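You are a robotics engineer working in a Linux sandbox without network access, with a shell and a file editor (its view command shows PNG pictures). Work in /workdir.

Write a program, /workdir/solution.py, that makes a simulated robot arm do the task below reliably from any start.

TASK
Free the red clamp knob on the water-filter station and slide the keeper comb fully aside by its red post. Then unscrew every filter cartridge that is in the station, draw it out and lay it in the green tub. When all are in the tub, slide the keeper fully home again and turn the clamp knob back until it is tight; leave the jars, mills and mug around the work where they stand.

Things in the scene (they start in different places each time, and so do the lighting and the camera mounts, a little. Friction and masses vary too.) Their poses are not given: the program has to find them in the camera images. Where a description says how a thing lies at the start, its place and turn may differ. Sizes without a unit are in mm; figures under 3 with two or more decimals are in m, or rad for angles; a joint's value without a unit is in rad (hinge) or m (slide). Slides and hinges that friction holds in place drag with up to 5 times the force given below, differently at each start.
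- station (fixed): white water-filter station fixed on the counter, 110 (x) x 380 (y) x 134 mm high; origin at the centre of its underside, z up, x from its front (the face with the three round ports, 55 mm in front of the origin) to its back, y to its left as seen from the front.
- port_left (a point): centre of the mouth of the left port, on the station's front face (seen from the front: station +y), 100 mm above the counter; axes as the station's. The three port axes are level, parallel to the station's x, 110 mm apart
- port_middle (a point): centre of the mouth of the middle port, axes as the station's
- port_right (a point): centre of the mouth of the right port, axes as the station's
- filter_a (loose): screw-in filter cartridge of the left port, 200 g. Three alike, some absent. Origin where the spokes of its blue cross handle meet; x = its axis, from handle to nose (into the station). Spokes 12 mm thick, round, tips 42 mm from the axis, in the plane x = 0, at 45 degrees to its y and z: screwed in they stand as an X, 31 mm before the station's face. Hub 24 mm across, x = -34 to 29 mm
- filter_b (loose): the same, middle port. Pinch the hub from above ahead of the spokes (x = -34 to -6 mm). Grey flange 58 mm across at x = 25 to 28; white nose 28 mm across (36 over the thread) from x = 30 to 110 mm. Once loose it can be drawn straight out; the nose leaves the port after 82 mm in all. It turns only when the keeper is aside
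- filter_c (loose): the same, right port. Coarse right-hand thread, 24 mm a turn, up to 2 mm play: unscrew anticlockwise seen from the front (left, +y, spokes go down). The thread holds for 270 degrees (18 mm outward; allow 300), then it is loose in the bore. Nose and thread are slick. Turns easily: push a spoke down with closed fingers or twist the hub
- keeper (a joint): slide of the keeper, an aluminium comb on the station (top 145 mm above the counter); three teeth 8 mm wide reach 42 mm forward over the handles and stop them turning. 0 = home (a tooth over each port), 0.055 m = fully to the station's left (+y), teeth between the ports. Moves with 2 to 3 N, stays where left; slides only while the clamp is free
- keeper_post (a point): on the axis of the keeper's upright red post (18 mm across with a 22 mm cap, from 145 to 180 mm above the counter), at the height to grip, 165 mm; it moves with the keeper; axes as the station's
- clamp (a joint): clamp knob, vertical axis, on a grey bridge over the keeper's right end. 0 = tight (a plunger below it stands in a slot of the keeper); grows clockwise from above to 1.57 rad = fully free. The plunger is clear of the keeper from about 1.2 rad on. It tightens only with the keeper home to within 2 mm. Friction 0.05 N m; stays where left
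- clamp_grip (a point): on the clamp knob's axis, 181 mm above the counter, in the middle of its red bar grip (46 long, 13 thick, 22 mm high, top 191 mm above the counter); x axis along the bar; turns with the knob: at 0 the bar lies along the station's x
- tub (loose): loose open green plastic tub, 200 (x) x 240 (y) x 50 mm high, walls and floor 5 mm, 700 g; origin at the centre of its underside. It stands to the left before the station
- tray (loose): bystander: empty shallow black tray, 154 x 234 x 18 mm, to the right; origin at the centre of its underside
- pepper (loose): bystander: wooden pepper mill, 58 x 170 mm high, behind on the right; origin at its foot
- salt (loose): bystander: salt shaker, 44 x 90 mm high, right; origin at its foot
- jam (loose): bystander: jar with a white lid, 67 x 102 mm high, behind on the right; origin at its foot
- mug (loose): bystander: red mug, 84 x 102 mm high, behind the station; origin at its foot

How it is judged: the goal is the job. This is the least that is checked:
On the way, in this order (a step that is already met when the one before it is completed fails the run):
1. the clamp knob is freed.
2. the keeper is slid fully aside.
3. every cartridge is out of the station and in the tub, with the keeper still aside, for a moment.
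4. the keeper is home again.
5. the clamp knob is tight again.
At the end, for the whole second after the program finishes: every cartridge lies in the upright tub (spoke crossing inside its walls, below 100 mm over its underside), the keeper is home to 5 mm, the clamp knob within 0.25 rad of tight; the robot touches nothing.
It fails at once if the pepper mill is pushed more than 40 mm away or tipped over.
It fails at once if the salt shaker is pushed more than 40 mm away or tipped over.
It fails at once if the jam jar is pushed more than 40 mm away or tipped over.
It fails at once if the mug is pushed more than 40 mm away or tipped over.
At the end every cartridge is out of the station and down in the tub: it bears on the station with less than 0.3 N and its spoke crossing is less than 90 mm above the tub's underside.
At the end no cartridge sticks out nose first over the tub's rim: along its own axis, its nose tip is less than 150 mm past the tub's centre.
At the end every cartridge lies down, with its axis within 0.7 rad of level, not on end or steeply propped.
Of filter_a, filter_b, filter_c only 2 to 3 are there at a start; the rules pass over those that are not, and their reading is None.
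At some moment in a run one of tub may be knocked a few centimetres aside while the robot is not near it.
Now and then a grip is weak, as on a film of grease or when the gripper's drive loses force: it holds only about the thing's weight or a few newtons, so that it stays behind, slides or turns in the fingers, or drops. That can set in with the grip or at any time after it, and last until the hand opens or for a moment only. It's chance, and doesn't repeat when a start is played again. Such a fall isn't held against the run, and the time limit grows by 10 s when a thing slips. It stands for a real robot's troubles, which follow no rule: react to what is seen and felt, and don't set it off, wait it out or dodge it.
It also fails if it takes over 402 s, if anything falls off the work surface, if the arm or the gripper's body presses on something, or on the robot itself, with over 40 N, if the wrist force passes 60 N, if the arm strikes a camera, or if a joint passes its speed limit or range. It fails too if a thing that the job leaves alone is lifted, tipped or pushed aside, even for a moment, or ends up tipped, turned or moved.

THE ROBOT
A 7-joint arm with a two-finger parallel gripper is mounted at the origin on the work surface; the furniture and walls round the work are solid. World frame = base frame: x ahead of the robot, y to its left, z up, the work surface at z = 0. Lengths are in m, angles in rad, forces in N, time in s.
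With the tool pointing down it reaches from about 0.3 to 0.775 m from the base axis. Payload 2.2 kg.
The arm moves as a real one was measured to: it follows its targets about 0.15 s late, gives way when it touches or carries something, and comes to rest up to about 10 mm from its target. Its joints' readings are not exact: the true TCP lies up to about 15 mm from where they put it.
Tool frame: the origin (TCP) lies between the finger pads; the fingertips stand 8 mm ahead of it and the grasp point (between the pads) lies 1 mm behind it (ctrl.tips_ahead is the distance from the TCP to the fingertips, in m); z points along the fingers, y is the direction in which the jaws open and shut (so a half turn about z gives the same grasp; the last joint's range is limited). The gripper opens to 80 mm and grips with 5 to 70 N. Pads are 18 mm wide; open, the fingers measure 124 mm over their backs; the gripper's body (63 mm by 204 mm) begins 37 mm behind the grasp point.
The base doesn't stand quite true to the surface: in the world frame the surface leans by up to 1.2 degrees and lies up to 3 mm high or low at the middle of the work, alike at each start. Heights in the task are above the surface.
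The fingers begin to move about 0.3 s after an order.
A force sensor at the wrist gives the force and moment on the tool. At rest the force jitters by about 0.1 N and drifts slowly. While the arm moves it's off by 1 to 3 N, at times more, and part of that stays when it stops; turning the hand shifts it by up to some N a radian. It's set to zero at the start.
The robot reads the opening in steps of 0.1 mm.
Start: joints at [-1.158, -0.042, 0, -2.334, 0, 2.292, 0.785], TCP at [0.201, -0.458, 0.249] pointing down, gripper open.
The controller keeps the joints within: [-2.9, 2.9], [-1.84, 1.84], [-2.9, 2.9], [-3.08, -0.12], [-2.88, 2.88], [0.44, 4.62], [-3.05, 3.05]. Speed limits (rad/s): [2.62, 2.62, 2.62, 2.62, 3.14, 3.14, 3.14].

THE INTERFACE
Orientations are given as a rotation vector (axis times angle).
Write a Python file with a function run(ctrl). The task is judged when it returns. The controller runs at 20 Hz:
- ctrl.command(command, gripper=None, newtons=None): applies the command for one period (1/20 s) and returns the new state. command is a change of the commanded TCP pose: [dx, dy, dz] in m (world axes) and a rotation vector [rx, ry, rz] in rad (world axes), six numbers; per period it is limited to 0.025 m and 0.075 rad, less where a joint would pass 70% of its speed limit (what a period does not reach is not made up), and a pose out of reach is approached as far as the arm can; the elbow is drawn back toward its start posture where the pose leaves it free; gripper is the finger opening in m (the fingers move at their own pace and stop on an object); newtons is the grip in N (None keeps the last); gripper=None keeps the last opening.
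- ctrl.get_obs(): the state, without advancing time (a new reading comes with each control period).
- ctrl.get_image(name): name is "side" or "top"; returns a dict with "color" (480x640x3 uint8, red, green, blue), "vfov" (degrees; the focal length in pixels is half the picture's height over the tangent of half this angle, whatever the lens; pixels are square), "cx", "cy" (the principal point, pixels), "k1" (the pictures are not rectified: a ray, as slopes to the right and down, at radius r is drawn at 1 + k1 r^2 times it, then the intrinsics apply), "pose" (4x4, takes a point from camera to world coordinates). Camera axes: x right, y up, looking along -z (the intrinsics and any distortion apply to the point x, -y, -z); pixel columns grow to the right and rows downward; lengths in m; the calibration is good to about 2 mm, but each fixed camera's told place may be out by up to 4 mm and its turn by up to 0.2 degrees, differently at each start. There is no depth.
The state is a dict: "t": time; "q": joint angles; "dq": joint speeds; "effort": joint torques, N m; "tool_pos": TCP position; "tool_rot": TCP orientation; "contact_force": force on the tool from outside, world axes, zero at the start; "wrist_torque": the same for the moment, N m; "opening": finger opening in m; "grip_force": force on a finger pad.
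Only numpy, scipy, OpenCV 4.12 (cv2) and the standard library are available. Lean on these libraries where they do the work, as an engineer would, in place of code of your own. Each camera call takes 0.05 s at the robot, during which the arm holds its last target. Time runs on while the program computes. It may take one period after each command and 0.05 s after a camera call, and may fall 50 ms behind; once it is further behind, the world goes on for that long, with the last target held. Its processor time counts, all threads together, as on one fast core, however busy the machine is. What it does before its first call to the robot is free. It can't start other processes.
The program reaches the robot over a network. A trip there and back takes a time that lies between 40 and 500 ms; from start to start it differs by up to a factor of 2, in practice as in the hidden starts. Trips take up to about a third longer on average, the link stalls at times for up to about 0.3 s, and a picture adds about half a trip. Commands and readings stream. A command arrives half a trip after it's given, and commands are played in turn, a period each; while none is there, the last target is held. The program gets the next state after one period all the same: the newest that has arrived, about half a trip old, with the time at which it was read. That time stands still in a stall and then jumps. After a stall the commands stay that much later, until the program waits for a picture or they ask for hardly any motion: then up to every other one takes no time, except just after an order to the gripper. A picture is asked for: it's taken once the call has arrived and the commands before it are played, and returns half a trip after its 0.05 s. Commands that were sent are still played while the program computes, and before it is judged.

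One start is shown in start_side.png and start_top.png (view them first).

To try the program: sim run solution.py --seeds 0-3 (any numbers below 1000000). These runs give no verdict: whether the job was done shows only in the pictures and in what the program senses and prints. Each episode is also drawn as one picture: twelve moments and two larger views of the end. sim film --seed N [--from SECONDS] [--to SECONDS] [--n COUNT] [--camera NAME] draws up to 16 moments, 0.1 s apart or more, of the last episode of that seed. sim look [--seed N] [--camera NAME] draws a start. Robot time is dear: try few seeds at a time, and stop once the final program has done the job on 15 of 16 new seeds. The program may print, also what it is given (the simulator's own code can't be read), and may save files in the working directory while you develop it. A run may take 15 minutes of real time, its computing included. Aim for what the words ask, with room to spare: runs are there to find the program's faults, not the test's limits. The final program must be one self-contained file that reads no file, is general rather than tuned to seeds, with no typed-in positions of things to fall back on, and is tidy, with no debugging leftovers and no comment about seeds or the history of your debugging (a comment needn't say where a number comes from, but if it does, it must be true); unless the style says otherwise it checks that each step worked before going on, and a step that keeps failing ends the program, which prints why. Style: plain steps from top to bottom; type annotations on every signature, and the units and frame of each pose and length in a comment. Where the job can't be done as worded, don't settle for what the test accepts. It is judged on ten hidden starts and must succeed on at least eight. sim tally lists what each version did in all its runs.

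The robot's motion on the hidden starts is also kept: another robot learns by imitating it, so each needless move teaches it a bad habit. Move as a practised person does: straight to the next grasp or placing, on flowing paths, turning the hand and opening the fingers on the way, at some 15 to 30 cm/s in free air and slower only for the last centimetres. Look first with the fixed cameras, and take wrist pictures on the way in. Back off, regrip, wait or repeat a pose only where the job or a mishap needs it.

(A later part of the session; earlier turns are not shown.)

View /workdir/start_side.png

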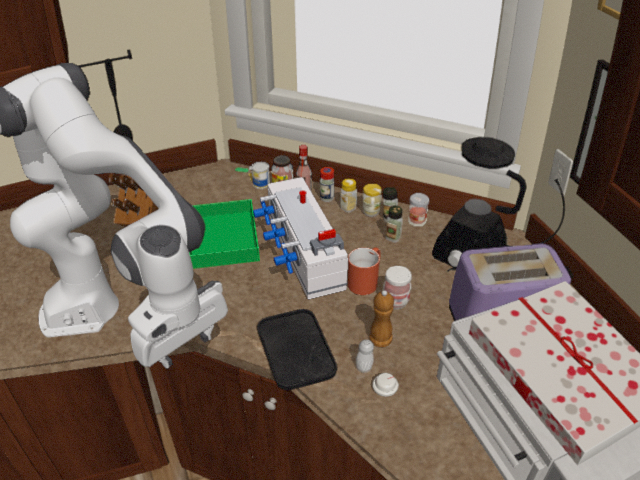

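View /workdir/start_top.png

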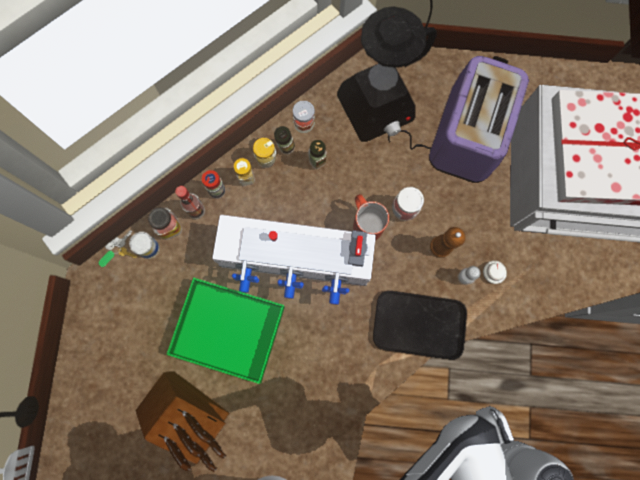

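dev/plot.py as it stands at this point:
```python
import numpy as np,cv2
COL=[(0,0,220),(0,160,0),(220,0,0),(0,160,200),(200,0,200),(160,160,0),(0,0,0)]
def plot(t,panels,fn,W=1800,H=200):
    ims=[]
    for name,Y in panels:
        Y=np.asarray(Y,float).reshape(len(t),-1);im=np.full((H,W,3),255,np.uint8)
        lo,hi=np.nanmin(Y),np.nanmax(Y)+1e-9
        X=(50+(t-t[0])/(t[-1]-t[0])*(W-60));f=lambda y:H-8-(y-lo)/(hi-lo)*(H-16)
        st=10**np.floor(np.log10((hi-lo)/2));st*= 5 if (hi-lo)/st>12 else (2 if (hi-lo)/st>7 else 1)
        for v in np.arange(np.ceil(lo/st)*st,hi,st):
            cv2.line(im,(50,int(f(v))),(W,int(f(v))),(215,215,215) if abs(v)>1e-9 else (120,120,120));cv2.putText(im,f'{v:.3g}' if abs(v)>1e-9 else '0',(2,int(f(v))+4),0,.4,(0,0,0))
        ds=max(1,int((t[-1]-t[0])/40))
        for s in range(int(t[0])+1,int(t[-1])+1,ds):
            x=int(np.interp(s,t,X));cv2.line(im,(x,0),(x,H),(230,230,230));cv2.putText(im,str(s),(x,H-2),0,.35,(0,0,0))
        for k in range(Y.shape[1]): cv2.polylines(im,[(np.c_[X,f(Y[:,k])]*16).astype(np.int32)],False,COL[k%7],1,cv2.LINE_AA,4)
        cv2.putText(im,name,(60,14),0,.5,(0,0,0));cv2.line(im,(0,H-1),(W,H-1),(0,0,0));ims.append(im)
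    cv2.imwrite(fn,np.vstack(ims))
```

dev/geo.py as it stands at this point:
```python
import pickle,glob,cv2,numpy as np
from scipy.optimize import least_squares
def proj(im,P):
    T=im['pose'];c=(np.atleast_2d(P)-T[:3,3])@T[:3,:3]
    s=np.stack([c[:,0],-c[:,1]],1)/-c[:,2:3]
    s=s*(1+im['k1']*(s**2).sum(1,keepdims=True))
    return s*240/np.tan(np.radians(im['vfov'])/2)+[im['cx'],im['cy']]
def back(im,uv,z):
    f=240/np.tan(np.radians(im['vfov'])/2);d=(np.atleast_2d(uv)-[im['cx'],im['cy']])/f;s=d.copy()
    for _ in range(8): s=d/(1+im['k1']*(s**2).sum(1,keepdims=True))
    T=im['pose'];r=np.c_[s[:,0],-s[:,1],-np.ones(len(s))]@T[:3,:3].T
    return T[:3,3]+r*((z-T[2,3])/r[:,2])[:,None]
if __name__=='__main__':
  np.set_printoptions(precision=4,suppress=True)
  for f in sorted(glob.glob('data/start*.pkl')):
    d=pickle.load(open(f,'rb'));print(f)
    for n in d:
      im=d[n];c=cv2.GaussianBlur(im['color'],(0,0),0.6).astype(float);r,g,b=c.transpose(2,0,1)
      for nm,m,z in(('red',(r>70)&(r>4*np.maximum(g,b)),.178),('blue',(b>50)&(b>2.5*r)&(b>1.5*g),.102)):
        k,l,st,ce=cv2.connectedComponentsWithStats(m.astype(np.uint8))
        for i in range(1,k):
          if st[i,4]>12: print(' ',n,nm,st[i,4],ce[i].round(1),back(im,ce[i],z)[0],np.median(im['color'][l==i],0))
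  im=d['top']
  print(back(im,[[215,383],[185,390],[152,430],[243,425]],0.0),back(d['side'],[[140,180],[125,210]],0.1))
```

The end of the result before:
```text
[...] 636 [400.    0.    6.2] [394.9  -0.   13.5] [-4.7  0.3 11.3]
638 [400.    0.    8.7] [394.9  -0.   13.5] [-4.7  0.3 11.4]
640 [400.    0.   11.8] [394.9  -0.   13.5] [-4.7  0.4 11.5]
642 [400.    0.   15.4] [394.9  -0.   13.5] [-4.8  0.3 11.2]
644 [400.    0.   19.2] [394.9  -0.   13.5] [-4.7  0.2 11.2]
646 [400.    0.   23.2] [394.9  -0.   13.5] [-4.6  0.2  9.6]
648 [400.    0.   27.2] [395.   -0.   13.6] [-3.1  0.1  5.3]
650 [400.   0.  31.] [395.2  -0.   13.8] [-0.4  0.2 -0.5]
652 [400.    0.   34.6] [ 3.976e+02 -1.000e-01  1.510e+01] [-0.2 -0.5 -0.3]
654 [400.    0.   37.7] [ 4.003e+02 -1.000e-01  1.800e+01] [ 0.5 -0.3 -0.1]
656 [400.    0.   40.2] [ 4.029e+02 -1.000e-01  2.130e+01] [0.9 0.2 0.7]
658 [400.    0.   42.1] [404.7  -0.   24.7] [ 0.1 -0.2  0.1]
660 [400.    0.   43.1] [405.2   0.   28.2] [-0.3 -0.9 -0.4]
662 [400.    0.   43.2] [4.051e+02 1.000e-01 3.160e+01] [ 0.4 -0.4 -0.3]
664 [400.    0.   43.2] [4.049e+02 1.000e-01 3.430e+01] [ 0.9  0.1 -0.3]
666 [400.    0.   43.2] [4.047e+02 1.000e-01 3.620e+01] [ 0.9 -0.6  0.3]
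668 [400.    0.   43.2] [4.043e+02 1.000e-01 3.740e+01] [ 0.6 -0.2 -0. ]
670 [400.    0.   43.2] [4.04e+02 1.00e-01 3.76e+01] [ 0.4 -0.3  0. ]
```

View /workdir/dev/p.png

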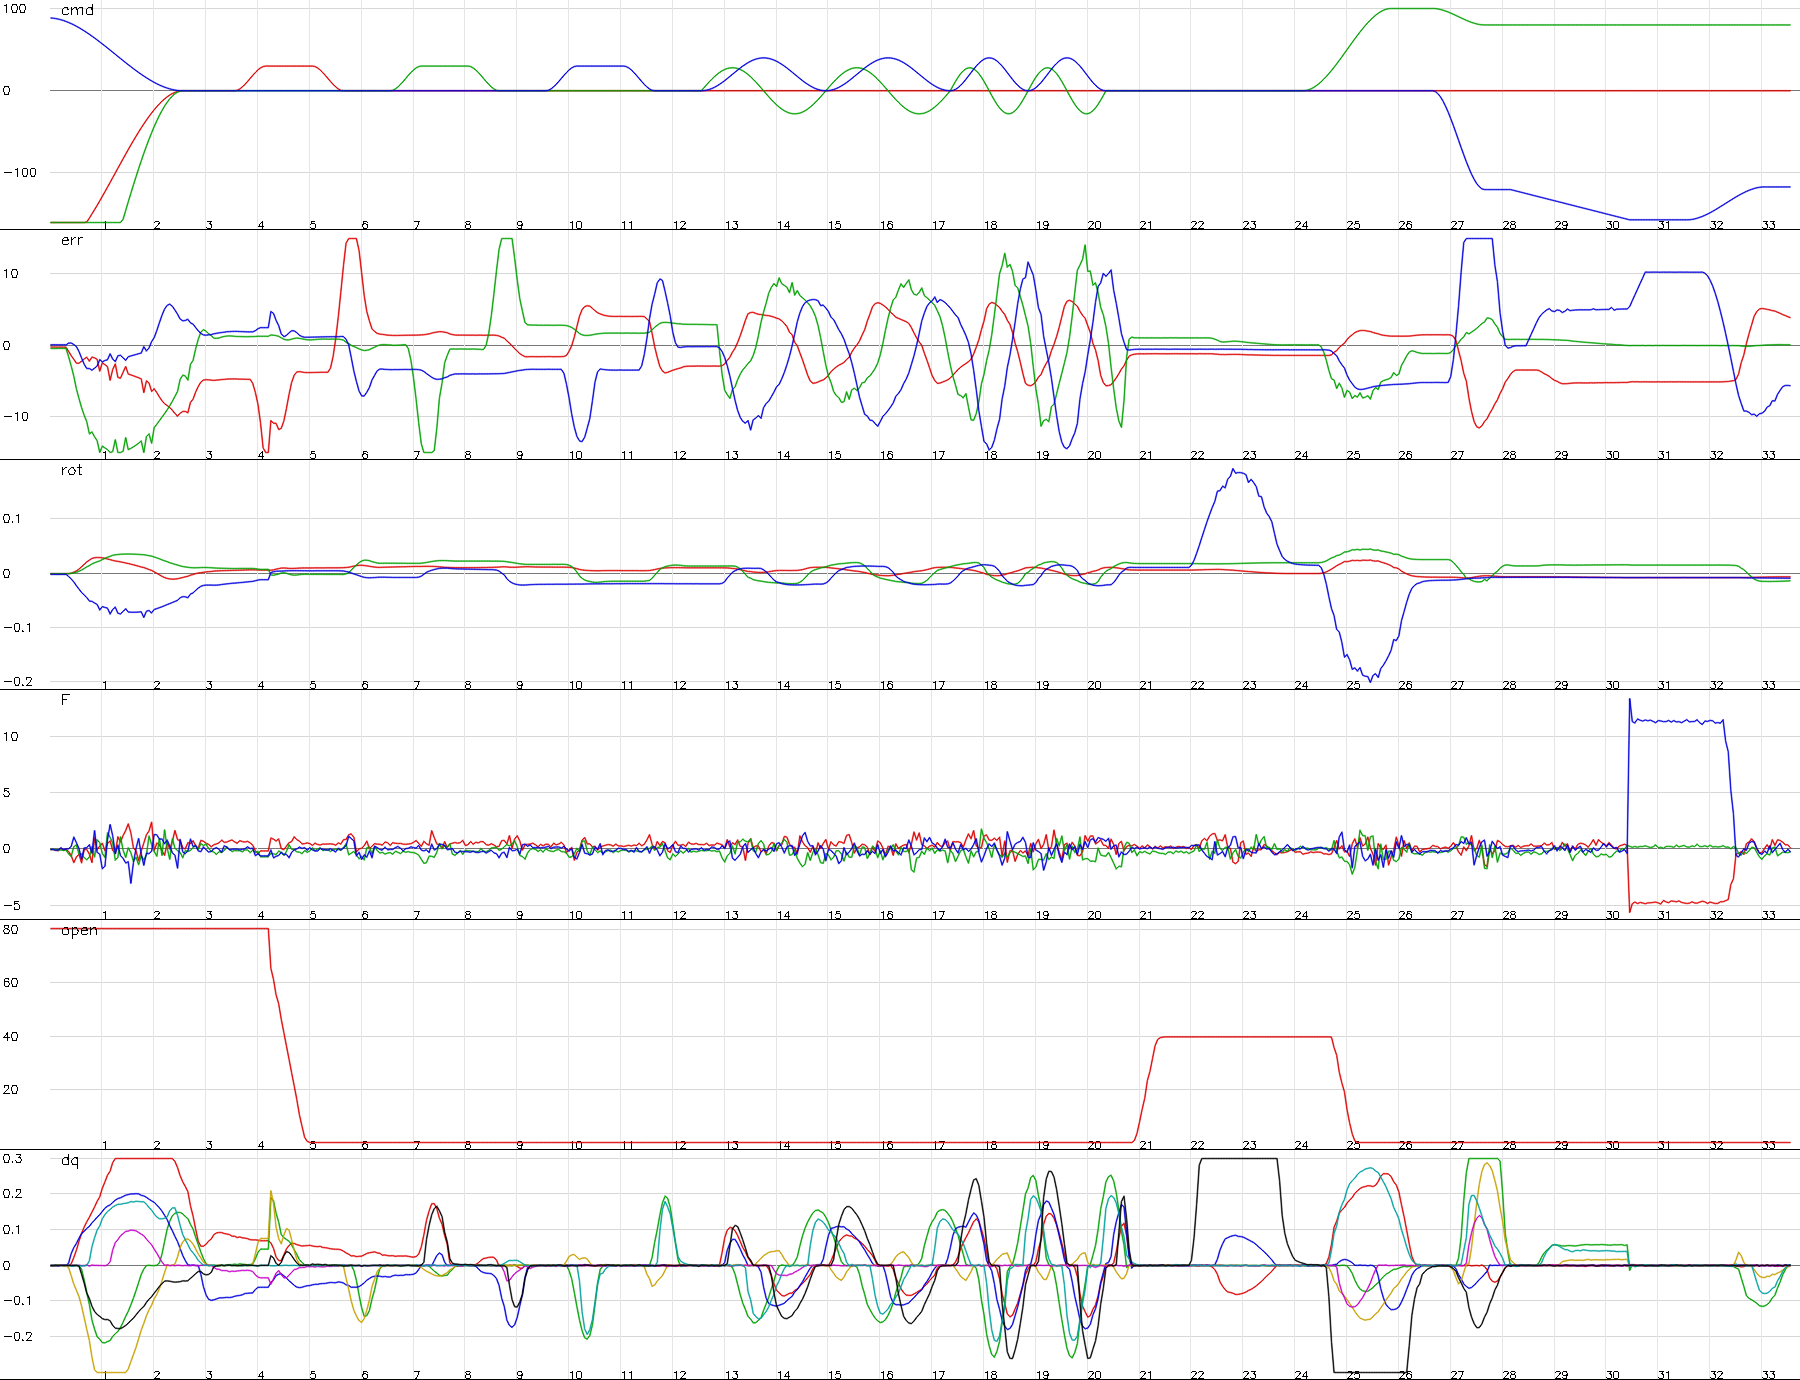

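```bash
cd /workdir; cat > dev/kin.py <<'E'
import numpy as np
DH=((0,.333,0),(0,0,-1),(0,.316,1),(.0825,0,1),(-.0825,.384,-1),(0,0,1),(.088,0,1))
def fk(q,tool=.2104):
    T=np.eye(4);ax=[];o=[]
    for (a,d,al),t in zip(DH,q):
        ca,sa,c,s=float(al==0),al,np.cos(t),np.sin(t)
        T=T@np.array([[c,-s,0,a],[s*ca,c*ca,-sa,-d*sa],[s*sa,c*sa,ca,d*ca],[0,0,0,1]]);ax.append(T[:3,2]);o.append(T[:3,3])
    p=o[-1]+tool*ax[-1];ax=np.array(ax)
    return p,np.vstack([np.cross(ax,p-np.array(o)).T,ax.T])
E
cat > dev/an2.py <<'E'
import pickle,numpy as np
from plot import plot
from kin import fk
from scipy.spatial.transform import Rotation as R
from scipy.optimize import least_squares
np.set_printoptions(precision=4,suppress=True)
L=pickle.load(open('data/dyn.pkl','rb'))
C=np.array([l[0] for l in L]);g=lambda k:np.array([l[3][k] for l in L]);P=g('tool_pos');t=np.arange(len(L))*.05;Q=g('q');DQ=g('dq')
print(fk(Q[0])[0]-P[0],fk(Q[300])[0]-P[300])
Js=np.array([fk(q)[1] for q in Q]);Rc=np.array([l[1] for l in L])
for k in (4,5,6,7):
  Cd=np.r_[[C[0]]*k,C[:-k]];Rd=np.r_[[Rc[0]]*k,Rc[:-k]]
  E=np.c_[Cd-P,(R.from_rotvec(Rd)*R.from_rotvec(g('tool_rot')).inv()).as_rotvec()]
  dq=np.array([np.linalg.pinv(J)@e for J,e in zip(Js,E)])
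  for j in range(7):
    m=(abs(DQ[:,j])>.012)&(t>5)&(t<30)
    A=np.c_[np.sign(DQ[m,j]),DQ[m,j],np.ones(m.sum())];x=np.linalg.lstsq(A,dq[m,j],rcond=None)[0];print(k,j+1,x,np.std(A@x-dq[m,j]).round(4),m.sum())
  if k==6: plot(t,[(f'j{j+1}',np.c_[dq[:,j].clip(-.04,.04),(DQ[:,j]*.1).clip(-.04,.04)]) for j in range(7)],'dev/p.png',H=190)
print(Q[::40])
E
python3 dev/an2.py
```

View /workdir/dev/p.png

```text
[ 0.     -0.      0.0008] [ 0.     -0.      0.0008]
4 1 [ 0.0003  0.1741 -0.0032] 0.007 233
4 2 [ 0.0179  0.1889 -0.0044] 0.0218 220
4 3 [0.0013 0.1676 0.0025] 0.0068 245
4 4 [ 0.0087  0.2364 -0.0054] 0.0126 157
4 5 [ 0.0115  0.2315 -0.0044] 0.0027 42
4 6 [ 0.0262  0.1986 -0.0024] 0.0094 191
4 7 [ 0.0106  0.221  -0.0007] 0.0192 223
5 1 [ 0.0007  0.1375 -0.0028] 0.0053 233
5 2 [ 0.0171  0.1601 -0.005 ] 0.0162 220
5 3 [0.001  0.1367 0.0021] 0.0052 245
5 4 [ 0.0079  0.2123 -0.0054] 0.011 157
5 5 [ 0.0134  0.1681 -0.0026] 0.0016 42
5 6 [ 0.0269  0.1573 -0.003 ] 0.0063 191
5 7 [ 0.0119  0.1739 -0.0007] 0.0117 223
6 1 [ 0.0009  0.0978 -0.0023] 0.0041 233
6 2 [ 0.0163  0.1259 -0.0056] 0.0115 220
6 3 [0.0007 0.1013 0.0016] 0.0041 245
6 4 [ 0.0069  0.1843 -0.0053] 0.0097 157
6 5 [ 0.0149  0.1071 -0.0011] 0.0011 42
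6 6 [ 0.0271  0.1125 -0.0032] 0.0044 191
6 7 [ 0.0128  0.1255 -0.0007] 0.0078 223
7 1 [ 0.0011  0.0554 -0.0018] 0.0036 233
7 2 [ 0.0155  0.0867 -0.0061] 0.0084 220
7 3 [0.0005 0.0627 0.0011] 0.0037 245
7 4 [ 0.0059  0.152  -0.0053] 0.0089 157
7 5 [0.016  0.0492 0.0003] 0.0017 42
7 6 [ 0.0267  0.0648 -0.0031] 0.0042 191
7 7 [ 0.0133  0.0762 -0.0006] 0.0081 223
[[-1.1581 -0.0423  0.0002 -2.3362  0.      2.2924  0.7854]
 [-0.7295 -0.21    0.248  -2.7168  0.0667  2.4825  0.6006]
 [-0.4096 -0.12    0.2206 -2.7007  0.0582  2.5733  0.5571]
 [-0.3149 -0.05    0.1206 -2.649   0.0312  2.5733  0.5696]
 [-0.2165 -0.0939  0.0925 -2.6915  0.0312  2.5733  0.6259]
 [-0.2101 -0.0942  0.0178 -2.6898  0.0194  2.5782  0.5956]
 [-0.2101 -0.114   0.0177 -2.6966  0.0186  2.565   0.5956]
 [-0.1775 -0.1953  0.009  -2.6848  0.0171  2.5053  0.6181]
 [-0.1696 -0.1483  0.0355 -2.6895  0.0063  2.5497  0.6323]
 [-0.1726 -0.1142  0.0354 -2.6891  0.0059  2.5637  0.6266]
 [-0.1905 -0.1996 -0.0096 -2.6807  0.0057  2.4996  0.5982]
 [-0.1966 -0.0996  0.0007 -2.6876  0.0054  2.5684  0.5736]
 [-0.2622 -0.0996  0.067  -2.6876  0.0054  2.5684  2.1375]
 [ 0.0033 -0.1395  0.0302 -2.8243 -0.0552  2.8442  1.0201]
 [ 0.0252  0.2562 -0.0194 -2.708  -0.0021  2.9505  0.8005]
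 [ 0.0236  0.3361 -0.0194 -2.6848 -0.0021  3.0046  0.7997]
 [ 0.0233  0.3608 -0.0194 -2.6778 -0.0021  3.0226  0.7997]]
```

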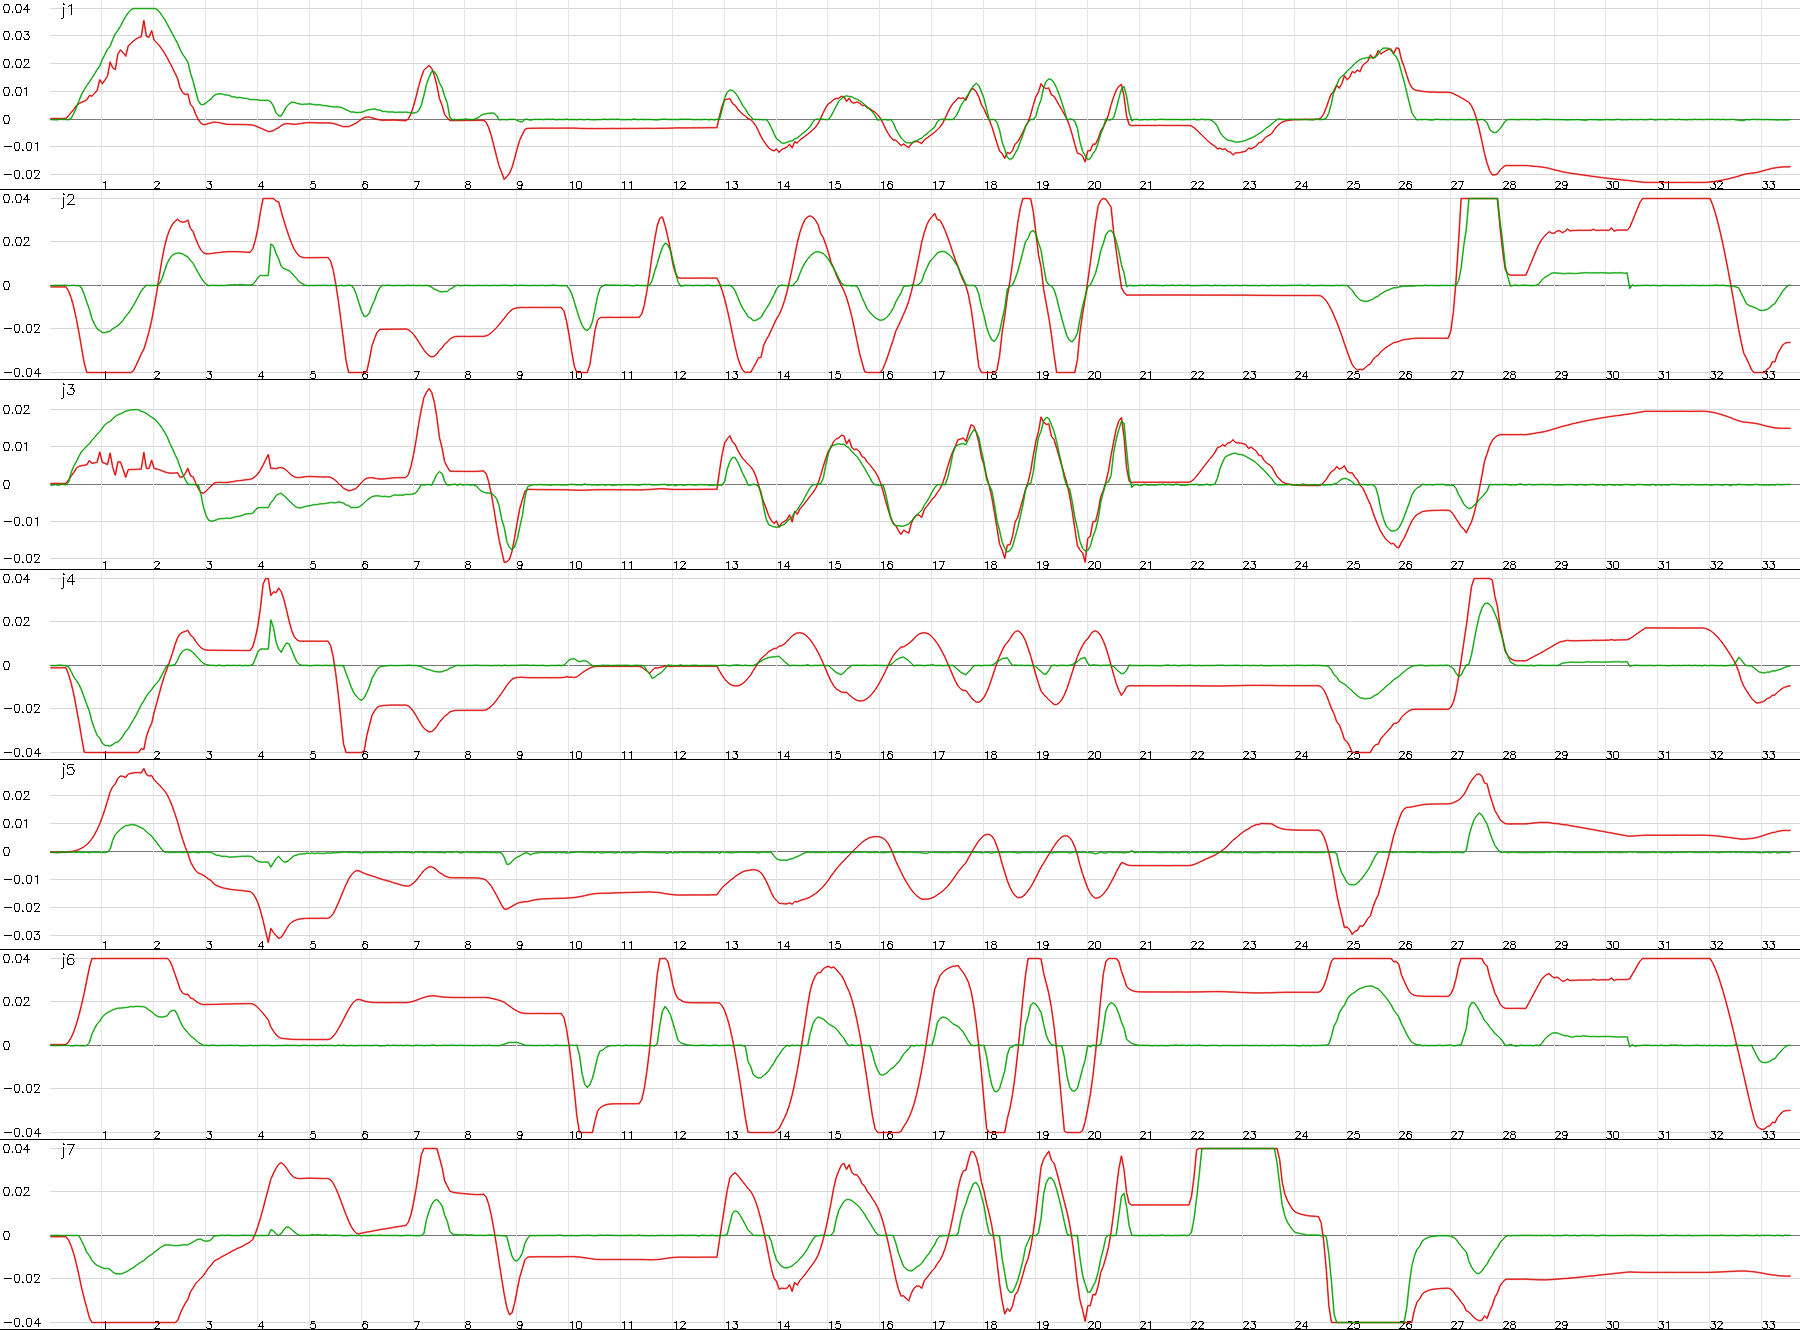

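```bash
cd /workdir; for s in 6 7 8 9 10 11 12 13 14 15 16 17; do sim look --seed $s --camera top; done | tail -2; ls pics
cat > dev/an3.py <<'E'
import pickle,glob,cv2,numpy as np
from geo import *
np.set_printoptions(precision=4,suppress=True)
fs=sorted(glob.glob('data/start*.pkl'))
# metric top-down views at chosen heights
def ortho(im,z,x0,x1,y0,y1,res):
    X,Y=np.meshgrid(np.arange(x1,x0,-res),np.arange(y1,y0,-res),indexing='ij')
    uv=proj(im,np.c_[X.ravel(),Y.ravel(),np.full(X.size,z)]).reshape(*X.shape,2).astype(np.float32)
    return cv2.remap(im['color'][:,:,::-1].copy(),uv,None,cv2.INTER_CUBIC)
for f in fs:
    d=pickle.load(open(f,'rb'));im=d['top'];c=im['color'].astype(float)
    o=ortho(im,.134,.5,.8,-.3,.3,.001);m=(o.min(2)>.8*np.percentile(o.min(2),85)).astype(np.uint8)
    m=cv2.morphologyEx(cv2.morphologyEx(m,cv2.MORPH_CLOSE,np.ones((5,5))),cv2.MORPH_OPEN,np.ones((15,15)))
    cs=max(cv2.findContours(m,0,1)[0],key=cv2.contourArea);(u,v),(w,h),a=cv2.minAreaRect(cs)
    if w<h:w,h,a=h,w,a-90
    C=np.array([.8-v*.001,.3-u*.001]);yaw=-np.radians(a);Rm=np.array([[np.cos(yaw),-np.sin(yaw)],[np.sin(yaw),np.cos(yaw)]])
    red=c[...,0]-c[...,1:].max(2);k,l,st,ce=cv2.connectedComponentsWithStats(((red>70)&(c[...,1]<c[...,0]*.55)).astype(np.uint8))
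    out=[]
    for i in range(1,k):
        for z in (.175,.186):
            p=(back(im,ce[i],z)[0,:2]-C)@Rm
            if abs(p[0])<.04 and abs(p[1])<.19 and (z>.18)==(p[1]<0): out.append((p,st[i,4]))
    print(C,round(yaw,3),round(w),round(h),out)
d=pickle.load(open(fs[3],'rb'))
a=cv2.resize(d['top']['color'][330:480,120:290,::-1],None,fx=5,fy=5,interpolation=cv2.INTER_CUBIC)
f=cv2.imread('pics/film_7_4.png')[675:,600:]
b=cv2.resize(f[120:270,90:260],None,fx=5,fy=5,interpolation=cv2.INTER_CUBIC)
cv2.imwrite('dev/p.png',np.hstack([a,b]))
ims=[cv2.imread(f) for f in sorted(glob.glob('pics/look*'))][:12]
if len(ims)==12:
  ims=[cv2.resize(i,(640,480))[150:,:480] for i in ims]
  cv2.imwrite('dev/m_top.png',np.vstack([np.hstack(ims[i:i+4]) for i in (0,4,8)]))
E
python3 dev/an3.py
```

View /workdir/dev/p.png

View /workdir/dev/m_top.png

```text
picture: /workdir/pics/look_11.png
picture: /workdir/pics/look_12.png
film_7_4.png
look_1.png
look_10.png
look_11.png
look_12.png
look_2.png
look_3.png
look_4.png
look_5.png
look_6.png
look_7.png
look_8.png
look_9.png
[ 0.6719 -0.0033] -0.15 378 109 [(array([0.0127, 0.0492]), np.int32(64)), (array([ 0.0131, -0.1509]), np.int32(109))]
[0.6645 0.0227] -0.129 334 110 [(array([0.012, 0.026]), np.int32(61)), (array([ 0.0133, -0.1744]), np.int32(106))]
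[ 0.6526 -0.0089] 0.008 378 108 [(array([ 0.0128, -0.1507]), np.int32(96)), (array([0.0122, 0.0496]), np.int32(59))]
[0.6628 0.0322] 0.069 379 109 [(array([ 0.0123, -0.1504]), np.int32(113)), (array([0.0117, 0.0494]), np.int32(69))]
[0.6734 0.0122] -0.136 379 111 [(array([0.012 , 0.0493]), np.int32(61)), (array([ 0.0132, -0.1501]), np.int32(107))]
[0.6729 0.0309] -0.075 379 111 [(array([ 0.0128, -0.1499]), np.int32(103)), (array([0.012 , 0.0492]), np.int32(61))]
```

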